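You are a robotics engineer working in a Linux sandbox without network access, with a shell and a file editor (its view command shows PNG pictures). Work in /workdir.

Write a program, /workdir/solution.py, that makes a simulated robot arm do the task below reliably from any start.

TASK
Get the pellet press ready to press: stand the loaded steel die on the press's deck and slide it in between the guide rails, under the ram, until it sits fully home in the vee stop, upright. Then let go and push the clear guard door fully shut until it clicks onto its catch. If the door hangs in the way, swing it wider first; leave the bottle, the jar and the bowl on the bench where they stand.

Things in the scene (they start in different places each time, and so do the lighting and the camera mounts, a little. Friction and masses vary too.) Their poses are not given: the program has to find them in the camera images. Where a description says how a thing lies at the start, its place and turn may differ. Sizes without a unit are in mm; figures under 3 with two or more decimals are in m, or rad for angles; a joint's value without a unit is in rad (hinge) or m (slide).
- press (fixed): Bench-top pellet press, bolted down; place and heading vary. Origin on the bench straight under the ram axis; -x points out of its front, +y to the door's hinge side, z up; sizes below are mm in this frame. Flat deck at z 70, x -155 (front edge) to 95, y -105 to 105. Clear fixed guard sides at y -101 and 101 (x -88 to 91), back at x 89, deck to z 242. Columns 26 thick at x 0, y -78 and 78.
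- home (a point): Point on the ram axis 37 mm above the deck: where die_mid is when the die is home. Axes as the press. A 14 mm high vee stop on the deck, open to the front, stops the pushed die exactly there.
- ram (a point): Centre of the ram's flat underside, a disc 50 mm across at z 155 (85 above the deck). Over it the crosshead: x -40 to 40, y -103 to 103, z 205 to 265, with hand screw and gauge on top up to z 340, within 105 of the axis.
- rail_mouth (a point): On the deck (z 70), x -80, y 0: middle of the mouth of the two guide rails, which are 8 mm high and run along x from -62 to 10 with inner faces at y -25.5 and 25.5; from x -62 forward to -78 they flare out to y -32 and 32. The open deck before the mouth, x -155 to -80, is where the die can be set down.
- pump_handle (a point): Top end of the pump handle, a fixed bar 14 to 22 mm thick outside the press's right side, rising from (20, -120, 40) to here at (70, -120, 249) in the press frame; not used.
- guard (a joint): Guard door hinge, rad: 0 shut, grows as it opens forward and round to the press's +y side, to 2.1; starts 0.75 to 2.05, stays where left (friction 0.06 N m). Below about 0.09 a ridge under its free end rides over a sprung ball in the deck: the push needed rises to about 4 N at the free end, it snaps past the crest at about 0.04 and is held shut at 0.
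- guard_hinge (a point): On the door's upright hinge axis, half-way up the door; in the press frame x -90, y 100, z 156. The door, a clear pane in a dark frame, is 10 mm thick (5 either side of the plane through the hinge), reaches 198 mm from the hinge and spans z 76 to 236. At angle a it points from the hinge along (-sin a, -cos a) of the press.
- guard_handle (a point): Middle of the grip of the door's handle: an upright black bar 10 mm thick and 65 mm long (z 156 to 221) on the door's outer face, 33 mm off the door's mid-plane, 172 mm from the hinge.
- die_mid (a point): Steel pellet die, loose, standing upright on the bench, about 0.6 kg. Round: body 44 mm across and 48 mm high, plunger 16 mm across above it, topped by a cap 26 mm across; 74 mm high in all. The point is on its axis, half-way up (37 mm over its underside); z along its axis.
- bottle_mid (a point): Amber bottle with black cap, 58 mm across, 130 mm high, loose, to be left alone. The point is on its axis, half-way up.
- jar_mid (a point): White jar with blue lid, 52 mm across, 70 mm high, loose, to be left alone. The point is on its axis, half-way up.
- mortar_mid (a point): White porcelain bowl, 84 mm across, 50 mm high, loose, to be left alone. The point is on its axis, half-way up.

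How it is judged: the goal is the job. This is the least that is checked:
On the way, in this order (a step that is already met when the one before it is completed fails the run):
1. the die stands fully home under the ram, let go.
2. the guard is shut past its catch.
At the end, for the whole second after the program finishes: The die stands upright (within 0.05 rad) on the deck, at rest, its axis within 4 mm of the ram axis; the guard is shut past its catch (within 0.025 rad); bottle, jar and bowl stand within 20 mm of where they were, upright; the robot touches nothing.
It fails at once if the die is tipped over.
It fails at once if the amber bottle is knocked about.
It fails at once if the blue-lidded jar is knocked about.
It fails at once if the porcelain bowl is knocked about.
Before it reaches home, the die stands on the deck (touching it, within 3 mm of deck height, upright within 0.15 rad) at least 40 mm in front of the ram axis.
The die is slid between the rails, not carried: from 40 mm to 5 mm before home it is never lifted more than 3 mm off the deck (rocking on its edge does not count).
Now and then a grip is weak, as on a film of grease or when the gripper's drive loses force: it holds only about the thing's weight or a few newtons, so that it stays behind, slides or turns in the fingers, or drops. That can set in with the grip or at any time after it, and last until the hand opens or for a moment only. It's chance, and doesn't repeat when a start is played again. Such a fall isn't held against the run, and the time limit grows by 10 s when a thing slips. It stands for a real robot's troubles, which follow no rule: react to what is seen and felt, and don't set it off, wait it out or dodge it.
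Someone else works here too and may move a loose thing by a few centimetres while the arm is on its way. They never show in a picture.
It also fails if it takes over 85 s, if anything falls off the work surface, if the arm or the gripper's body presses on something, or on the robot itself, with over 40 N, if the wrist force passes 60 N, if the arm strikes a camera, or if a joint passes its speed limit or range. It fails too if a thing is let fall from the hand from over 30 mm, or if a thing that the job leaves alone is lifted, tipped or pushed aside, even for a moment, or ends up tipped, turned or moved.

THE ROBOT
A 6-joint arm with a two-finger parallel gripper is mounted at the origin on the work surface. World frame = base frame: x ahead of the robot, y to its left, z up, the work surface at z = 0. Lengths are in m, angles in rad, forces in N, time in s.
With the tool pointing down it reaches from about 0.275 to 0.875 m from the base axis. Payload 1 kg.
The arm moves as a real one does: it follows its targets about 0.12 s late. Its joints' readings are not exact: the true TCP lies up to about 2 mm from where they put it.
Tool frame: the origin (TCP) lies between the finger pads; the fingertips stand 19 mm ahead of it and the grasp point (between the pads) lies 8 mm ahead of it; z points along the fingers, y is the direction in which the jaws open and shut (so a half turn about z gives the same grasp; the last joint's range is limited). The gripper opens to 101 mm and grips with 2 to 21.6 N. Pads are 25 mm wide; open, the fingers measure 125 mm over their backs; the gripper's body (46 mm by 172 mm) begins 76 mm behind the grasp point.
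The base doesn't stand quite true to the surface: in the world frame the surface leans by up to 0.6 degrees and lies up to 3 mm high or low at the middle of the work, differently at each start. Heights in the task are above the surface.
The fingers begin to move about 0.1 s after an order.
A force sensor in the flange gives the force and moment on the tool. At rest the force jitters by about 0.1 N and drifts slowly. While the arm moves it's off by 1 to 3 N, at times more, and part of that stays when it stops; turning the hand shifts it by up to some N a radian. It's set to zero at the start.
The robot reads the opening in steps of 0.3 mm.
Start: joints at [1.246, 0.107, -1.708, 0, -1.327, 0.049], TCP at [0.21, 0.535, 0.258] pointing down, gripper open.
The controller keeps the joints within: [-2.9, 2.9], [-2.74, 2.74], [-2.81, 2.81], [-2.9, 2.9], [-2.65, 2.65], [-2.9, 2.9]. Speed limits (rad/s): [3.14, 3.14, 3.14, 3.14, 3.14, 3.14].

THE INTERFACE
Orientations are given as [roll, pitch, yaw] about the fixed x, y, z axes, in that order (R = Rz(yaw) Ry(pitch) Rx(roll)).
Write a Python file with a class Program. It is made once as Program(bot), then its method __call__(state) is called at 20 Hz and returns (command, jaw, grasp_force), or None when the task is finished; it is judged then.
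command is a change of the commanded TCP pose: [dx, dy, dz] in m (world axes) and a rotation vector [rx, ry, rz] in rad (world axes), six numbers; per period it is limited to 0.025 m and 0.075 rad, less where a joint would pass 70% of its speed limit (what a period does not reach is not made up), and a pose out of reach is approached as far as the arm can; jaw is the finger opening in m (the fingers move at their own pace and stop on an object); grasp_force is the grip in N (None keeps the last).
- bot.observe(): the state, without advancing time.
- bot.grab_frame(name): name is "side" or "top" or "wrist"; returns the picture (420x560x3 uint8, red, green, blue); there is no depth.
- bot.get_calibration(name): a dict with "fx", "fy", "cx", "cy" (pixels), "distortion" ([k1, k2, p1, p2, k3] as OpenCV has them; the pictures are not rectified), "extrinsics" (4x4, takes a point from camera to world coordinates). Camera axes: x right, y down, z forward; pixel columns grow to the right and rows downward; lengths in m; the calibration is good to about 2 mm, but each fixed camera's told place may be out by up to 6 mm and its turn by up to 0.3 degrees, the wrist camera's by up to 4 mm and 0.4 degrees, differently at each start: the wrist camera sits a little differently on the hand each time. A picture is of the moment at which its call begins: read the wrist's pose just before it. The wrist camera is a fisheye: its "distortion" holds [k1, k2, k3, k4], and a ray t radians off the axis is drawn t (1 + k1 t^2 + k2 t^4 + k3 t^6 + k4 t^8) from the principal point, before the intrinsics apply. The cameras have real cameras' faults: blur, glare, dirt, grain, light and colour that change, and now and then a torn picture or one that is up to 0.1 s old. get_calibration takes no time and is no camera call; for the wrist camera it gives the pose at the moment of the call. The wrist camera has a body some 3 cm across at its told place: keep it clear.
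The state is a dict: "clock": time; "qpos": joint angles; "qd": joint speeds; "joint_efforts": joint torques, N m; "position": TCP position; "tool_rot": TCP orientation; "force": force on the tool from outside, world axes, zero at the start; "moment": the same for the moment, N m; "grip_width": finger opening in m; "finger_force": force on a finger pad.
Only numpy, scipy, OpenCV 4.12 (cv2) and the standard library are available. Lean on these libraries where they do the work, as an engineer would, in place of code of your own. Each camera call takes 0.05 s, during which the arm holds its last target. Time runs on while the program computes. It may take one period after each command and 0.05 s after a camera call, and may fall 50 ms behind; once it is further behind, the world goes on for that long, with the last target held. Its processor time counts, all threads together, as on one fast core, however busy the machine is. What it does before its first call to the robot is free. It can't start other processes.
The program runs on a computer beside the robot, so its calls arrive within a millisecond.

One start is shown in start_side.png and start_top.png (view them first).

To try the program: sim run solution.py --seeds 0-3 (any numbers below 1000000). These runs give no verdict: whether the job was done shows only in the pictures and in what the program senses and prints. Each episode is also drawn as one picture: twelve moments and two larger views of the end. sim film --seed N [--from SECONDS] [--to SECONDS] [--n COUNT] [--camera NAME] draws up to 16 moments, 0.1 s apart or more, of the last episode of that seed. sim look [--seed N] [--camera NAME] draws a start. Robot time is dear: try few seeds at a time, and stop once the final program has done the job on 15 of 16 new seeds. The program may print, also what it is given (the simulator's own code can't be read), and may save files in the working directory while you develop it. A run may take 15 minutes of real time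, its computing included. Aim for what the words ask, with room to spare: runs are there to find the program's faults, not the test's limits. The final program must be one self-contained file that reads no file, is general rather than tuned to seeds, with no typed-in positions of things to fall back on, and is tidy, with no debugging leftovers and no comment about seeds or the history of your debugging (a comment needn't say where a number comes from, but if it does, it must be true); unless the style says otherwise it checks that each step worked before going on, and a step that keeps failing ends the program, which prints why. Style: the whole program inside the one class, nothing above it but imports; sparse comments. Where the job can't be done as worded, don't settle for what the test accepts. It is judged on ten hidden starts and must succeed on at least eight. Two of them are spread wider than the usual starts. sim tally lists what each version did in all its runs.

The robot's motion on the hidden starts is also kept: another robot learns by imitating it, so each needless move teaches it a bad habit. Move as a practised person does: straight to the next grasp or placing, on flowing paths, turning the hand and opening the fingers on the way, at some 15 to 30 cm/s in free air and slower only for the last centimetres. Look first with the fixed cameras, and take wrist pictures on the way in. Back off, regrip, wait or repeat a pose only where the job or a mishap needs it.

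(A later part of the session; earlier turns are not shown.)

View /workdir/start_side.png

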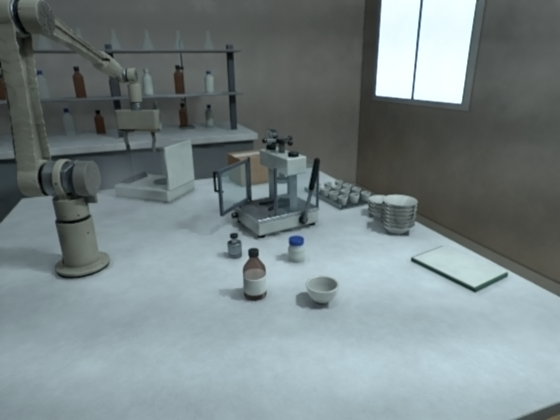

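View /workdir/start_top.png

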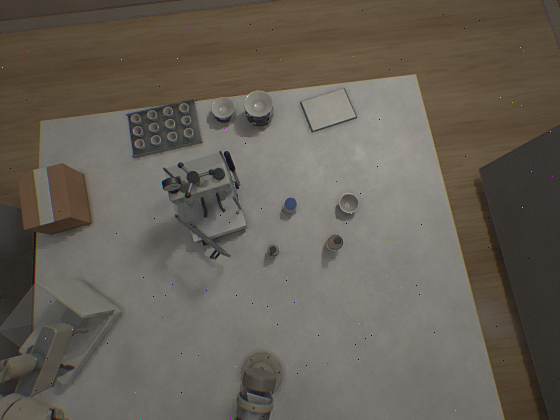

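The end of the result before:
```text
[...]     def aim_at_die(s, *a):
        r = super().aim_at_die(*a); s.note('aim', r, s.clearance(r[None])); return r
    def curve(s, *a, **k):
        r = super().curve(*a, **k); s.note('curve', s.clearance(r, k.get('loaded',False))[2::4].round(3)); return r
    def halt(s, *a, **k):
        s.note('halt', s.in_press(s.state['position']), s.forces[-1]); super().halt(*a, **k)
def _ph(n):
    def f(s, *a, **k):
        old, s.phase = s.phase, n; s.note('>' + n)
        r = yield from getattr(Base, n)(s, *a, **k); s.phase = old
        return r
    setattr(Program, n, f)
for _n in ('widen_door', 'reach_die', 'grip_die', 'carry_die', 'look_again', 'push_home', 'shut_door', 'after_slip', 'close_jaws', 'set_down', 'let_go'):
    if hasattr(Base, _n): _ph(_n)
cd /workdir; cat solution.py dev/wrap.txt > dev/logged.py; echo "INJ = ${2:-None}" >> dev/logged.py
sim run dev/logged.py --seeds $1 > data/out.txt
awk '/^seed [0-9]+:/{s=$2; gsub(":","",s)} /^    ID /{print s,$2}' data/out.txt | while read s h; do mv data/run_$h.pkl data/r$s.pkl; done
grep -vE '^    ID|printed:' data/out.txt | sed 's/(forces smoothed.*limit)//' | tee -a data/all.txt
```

```bash
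cd /workdir && python3 dev/show.py 10 | head -50; cat dev/show.py; cat dev/sum.py
```

```text
0.00 6 door 1.41
0.00 6 survey [ 0.0031 -0.001  -0.0031] [0.7042 0.0548 0.     0.0581] 1.41 {'jar': array([ 0.454, -0.386]), 'bottle': array([ 0.626, -0.378]), 'bowl': array([ 0.458, -0.23 ]), 'die': array([ 0.558, -0.194])}
0.00 6 >widen_door
0.00 6 curve [0.312 0.233 0.154 0.121 0.09  0.057 0.046 0.037 0.024 0.031]
3.56 6 >reach_die
3.56 6 curve [0.012 0.05  0.083 0.098 0.098 0.107 0.096 0.075 0.054 0.033]
3.56 6 aim [ 0.5539 -0.1947  0.0409  0.54    0.1654] [0.0283]
5.36 7 die [ 0.558 -0.194  0.   ] [ 0.5579 -0.1908  0.    ] 0.6273668652207686
5.66 8 die [ 0.5579 -0.1908  0.    ] [ 0.5579 -0.1913  0.    ] 0.6991477573855913
5.96 9 die [ 0.5579 -0.1911  0.    ] [ 0.558  -0.1919  0.    ] 0.6594270752599605
6.46 9 >carry_die
6.46 9 >close_jaws
6.51 11 door 1.72
6.81 11 curve [0.038 0.046 0.056 0.041 0.042 0.028 0.028 0.033 0.034 0.019]
7.21 11 INJECT [-0.1712 -0.2326  0.0476]
7.26 11 >after_slip
7.26 11 halt [-0.1683 -0.2343  0.0559] [ 1.9187  0.8757 -5.5104]
7.26 11 curve [0.038 0.038 0.038 0.038 0.036 0.034 0.034 0.034 0.034 0.034]
7.46 11 halt [-0.1589 -0.2378  0.0797] [2.4927 3.7021 4.6999]
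7.46 11 >look_again
7.81 11 curve [0.044 0.05  0.056 0.07  0.081 0.089 0.09  0.09  0.093 0.093]
8.81 12 die [ 0.5593 -0.1919  0.    ] [ 0.5548 -0.1941  0.    ] 0.7858896080870181
8.81 12 >reach_die
8.81 12 curve [0.096 0.095 0.093 0.095 0.083 0.069 0.054 0.041 0.029 0.028]
8.81 12 aim [ 0.5508 -0.1952  0.0409  0.54    0.2635] [0.0285]
9.48 13 die [ 0.5548 -0.1941  0.    ] [ 0.5545 -0.1934  0.    ] 0.8221309418933322
9.78 14 die [ 0.5545 -0.1934  0.    ] [ 0.5549 -0.1923  0.    ] 0.767104516675075
10.08 15 die [ 0.5547 -0.1928  0.    ] [ 0.5551 -0.1916  0.    ] 0.6086974422921831
10.58 15 >carry_die
10.58 15 >close_jaws
10.93 15 curve [0.034 0.042 0.055 0.042 0.043 0.03  0.029 0.033 0.034 0.019]
12.58 16 rails [0.7042 0.0548 0.     0.0581] [0.6949 0.0574 0.0065 0.0925] 0.7802866697311401
12.78 17 rails [0.6995 0.0561 0.0033 0.0753] [0.6975 0.0582 0.0037 0.0807] 0.8067646622657776
13.53 17 halt [-0.1112  0.0002  0.1088] [ 0.9548  2.4514 -3.9672]
13.58 18 rails [0.6975 0.0574 0.0037 0.0807] [0.696  0.058  0.0056 0.0846] 0.9049428105354309
13.73 19 die [0.5908 0.049  0.0737] [0.5963 0.0498 0.0756] 0.5619638183697436
13.73 19 >push_home
16.68 19 halt [-0.0366 -0.0008  0.0985] [-9.8043  0.2421  6.5228]
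16.68 19 >shut_door
16.68 19 curve [0.018 0.038 0.055 0.041 0.059 0.069 0.069 0.059 0.038 0.024]
21.33 19 halt [-0.1115 -0.0352  0.2264] [-6.3243  0.5691  5.0856]
slow [(0.0, 0.448), (5.66, 0.054), (5.96, 0.055), (8.81, 0.25), (12.58, 0.054)]
import sys; sys.path.insert(0,'dev')
from geo import *
np.set_printoptions(precision=4,suppress=True,linewidth=220)
log,fr,ev=pickle.load(open(f'data/r{sys.argv[1]}.pkl','rb'))
if len(sys.argv)==2:
    for e in ev: print('%.2f'%e[0],*e[1:])
    print('slow',[(round(l[0]['clock'],2),round(l[4],3)) for l in log if l[4]>.05])
else:
    for st,c,ph,j,t in log:
        if float(sys.argv[2])<=st['clock']<=float(sys.argv[3]): print('%.2f'%st['clock'],ph[:6],st['position'],((c-st['position'])*1e3).round(1),st['force'].round(1),'w%.1f f%.1f'%(st['grip_width']*1e3,st['finger_force']),st['qpos'][3:5].round(2))
import sys; sys.path.insert(0,'dev'); sys.path.insert(0,'.')
from geo import *
from solution import Program
np.set_printoptions(precision=1,suppress=True,linewidth=220)
for s in sys.argv[1:]:
    log,fr,ev=pickle.load(open(f'data/r{s}.pkl','rb'))
    R=[e for e in ev if e[2]=='rails']
    o=f"{s}: door {[float(e[3]) for e in ev if e[2]=='door']} die {[round(float(e[5]),2) for e in ev if e[2]=='die']} rails {[round(float(e[5]),2) for e in R]} room {[round(float(e[4][0])*1e3) for e in ev if e[2]=='aim']} halts {[tuple((e[3]*1e3).round(1).tolist()) for e in ev if e[2]=='halt']}"
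    if R:
        p=Program(None);p.press=R[-1][4];C=[];B=[]
        for st,c,ph,j,t in log:
            if ph in('push_home','shut_door') and p.in_press(st['position'])[2]<.15:
                M=Rot.from_euler('xyz',st['tool_rot']).as_matrix();x=st['position'];C.append(p.in_press(x+M@[.08,.008,-.127])[0])
                if p.in_press(x)[0]>-.06:B.append(abs(p.in_press(x+np.array([(i,j,k) for i in(-.023,.023) for j in(-.086,.086) for k in(-.068,-.1)])@M.T)[:,1]).max())
        if B:o+=' cam %.0f body %.0f yaw %.2f z %.1f'%(max(C)*1e3,max(B)*1e3,p.press[3],p.press[2]*1e3)
    w=[(round(l[0]['clock'],1),round(l[0]['finger_force'],1)) for l in log if l[2]=='carry_die' and l[3]==0 and l[0]['finger_force']<21]
    print(o,'weak',w[:12],[e[2] for e in ev if e[2] in('>after_slip','>look_again')])
```

```bash
cd /workdir && python3 dev/show.py 10 7.0 8.2
```

```text
7.01 carry_ [ 0.5532 -0.1919  0.0414] [ 0.6 -0.1 10.5] [ 3.2  0.9 -3.8] w43.7 f21.6 [ 0.68 -0.48]
7.06 carry_ [ 0.5514 -0.1908  0.0416] [ 2.5 -1.1 14.9] [ 3.1  0.7 -5.9] w43.7 f21.6 [ 0.67 -0.49]
7.11 carry_ [ 0.5491 -0.1892  0.042 ] [ 4.8 -2.5 19.8] [ 1.8  1.5 -8.6] w43.7 f21.6 [ 0.66 -0.5 ]
7.16 carry_ [ 0.5471 -0.1876  0.0435] [ 6.9 -3.5 24.2] [ 1.   1.8 -9.3] w43.7 f21.6 [ 0.66 -0.5 ]
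7.21 carry_ [ 0.5468 -0.1874  0.0476] [ 7.2 -2.4 27.3] [ 1.   1.7 -9.5] w43.7 f21.6 [ 0.65 -0.51]
7.26 after_ [ 0.5498 -0.1889  0.0559] [ 4.2 -0.8 18.5] [ 1.9  0.9 -5.5] w44.0 f2.0 [ 0.64 -0.51]
7.31 after_ [ 0.5535 -0.1909  0.0663] [0.4 1.2 6.8] [ 2.3  1.  -3.6] w43.7 f2.0 [ 0.62 -0.52]
7.36 after_ [ 0.5564 -0.1915  0.0751] [-2.4  1.7 -4.5] [1.  1.2 0.4] w36.2 f0.0 [ 0.61 -0.52]
7.41 after_ [ 0.5593 -0.1916  0.0806] [ -5.3   1.9 -13.4] [ 1.9  1.6 -1.6] w25.1 f21.7 [ 0.61 -0.53]
7.46 look_a [ 0.5593 -0.1919  0.0797] [0. 0. 0.] [2.5 3.7 4.7] w25.1 f21.6 [ 0.61 -0.53]
7.51 look_a [ 0.5598 -0.1919  0.0798] [-0.4  0.1 -0. ] [-1.2  2.5  8.4] w25.1 f21.6 [ 0.61 -0.53]
7.56 look_a [ 0.5604 -0.1923  0.0798] [-1.   0.4 -0.1] [0.  2.  5.2] w25.1 f21.6 [ 0.61 -0.53]
7.61 look_a [ 0.5599 -0.1921  0.0795] [-0.5  0.2  0.2] [ 1.7  1.6 -0.6] w28.4 f0.0 [ 0.6  -0.53]
7.66 look_a [ 0.5593 -0.1919  0.0798] [-0.   0.  -0.1] [ 1.2  1.4 -0.5] w33.9 f0.0 [ 0.6  -0.54]
7.71 look_a [ 0.5601 -0.1921  0.0807] [-0.8  0.3 -1. ] [1.9 1.5 0.1] w40.8 f0.0 [ 0.59 -0.54]
7.76 look_a [ 0.5603 -0.1924  0.0811] [-1.   0.6 -1.4] [ 2.1  1.4 -0. ] w47.6 f0.0 [ 0.59 -0.54]
7.81 look_a [ 0.5598 -0.1922  0.0807] [-0.6  0.3 -0.5] [ 2.1  1.8 -0.2] w54.8 f0.0 [ 0.59 -0.54]
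7.86 look_a [ 0.5594 -0.1917  0.0801] [-0.6 -0.3  1.3] [ 1.8  1.6 -0.3] w61.3 f0.0 [ 0.59 -0.54]
7.91 look_a [ 0.5594 -0.1918  0.0803] [-1.4 -0.3  3.6] [ 1.6  1.5 -0.3] w64.5 f0.0 [ 0.59 -0.54]
7.96 look_a [ 0.5596 -0.1921  0.0808] [-2.9 -0.2  6.8] [ 2.1  1.3 -0.2] w65.5 f0.0 [ 0.59 -0.54]
8.01 look_a [ 0.5591 -0.1918  0.0816] [-4.2 -0.8 11.7] [ 1.7  1.2 -0.7] w65.9 f0.0 [ 0.59 -0.54]
8.06 look_a [ 0.558  -0.1913  0.0833] [-5.2 -1.6 17.1] [ 1.7  1.5 -0.9] w65.9 f0.0 [ 0.59 -0.55]
8.11 look_a [ 0.5566 -0.1913  0.0864] [-6.1 -2.  22.2] [ 1.5  2.3 -0.8] w65.9 f0.0 [ 0.58 -0.56]
8.16 look_a [ 0.5548 -0.1916  0.0914] [-6.8 -2.2 26.2] [ 1.6  2.6 -0.9] w65.9 f0.0 [ 0.57 -0.57]
```

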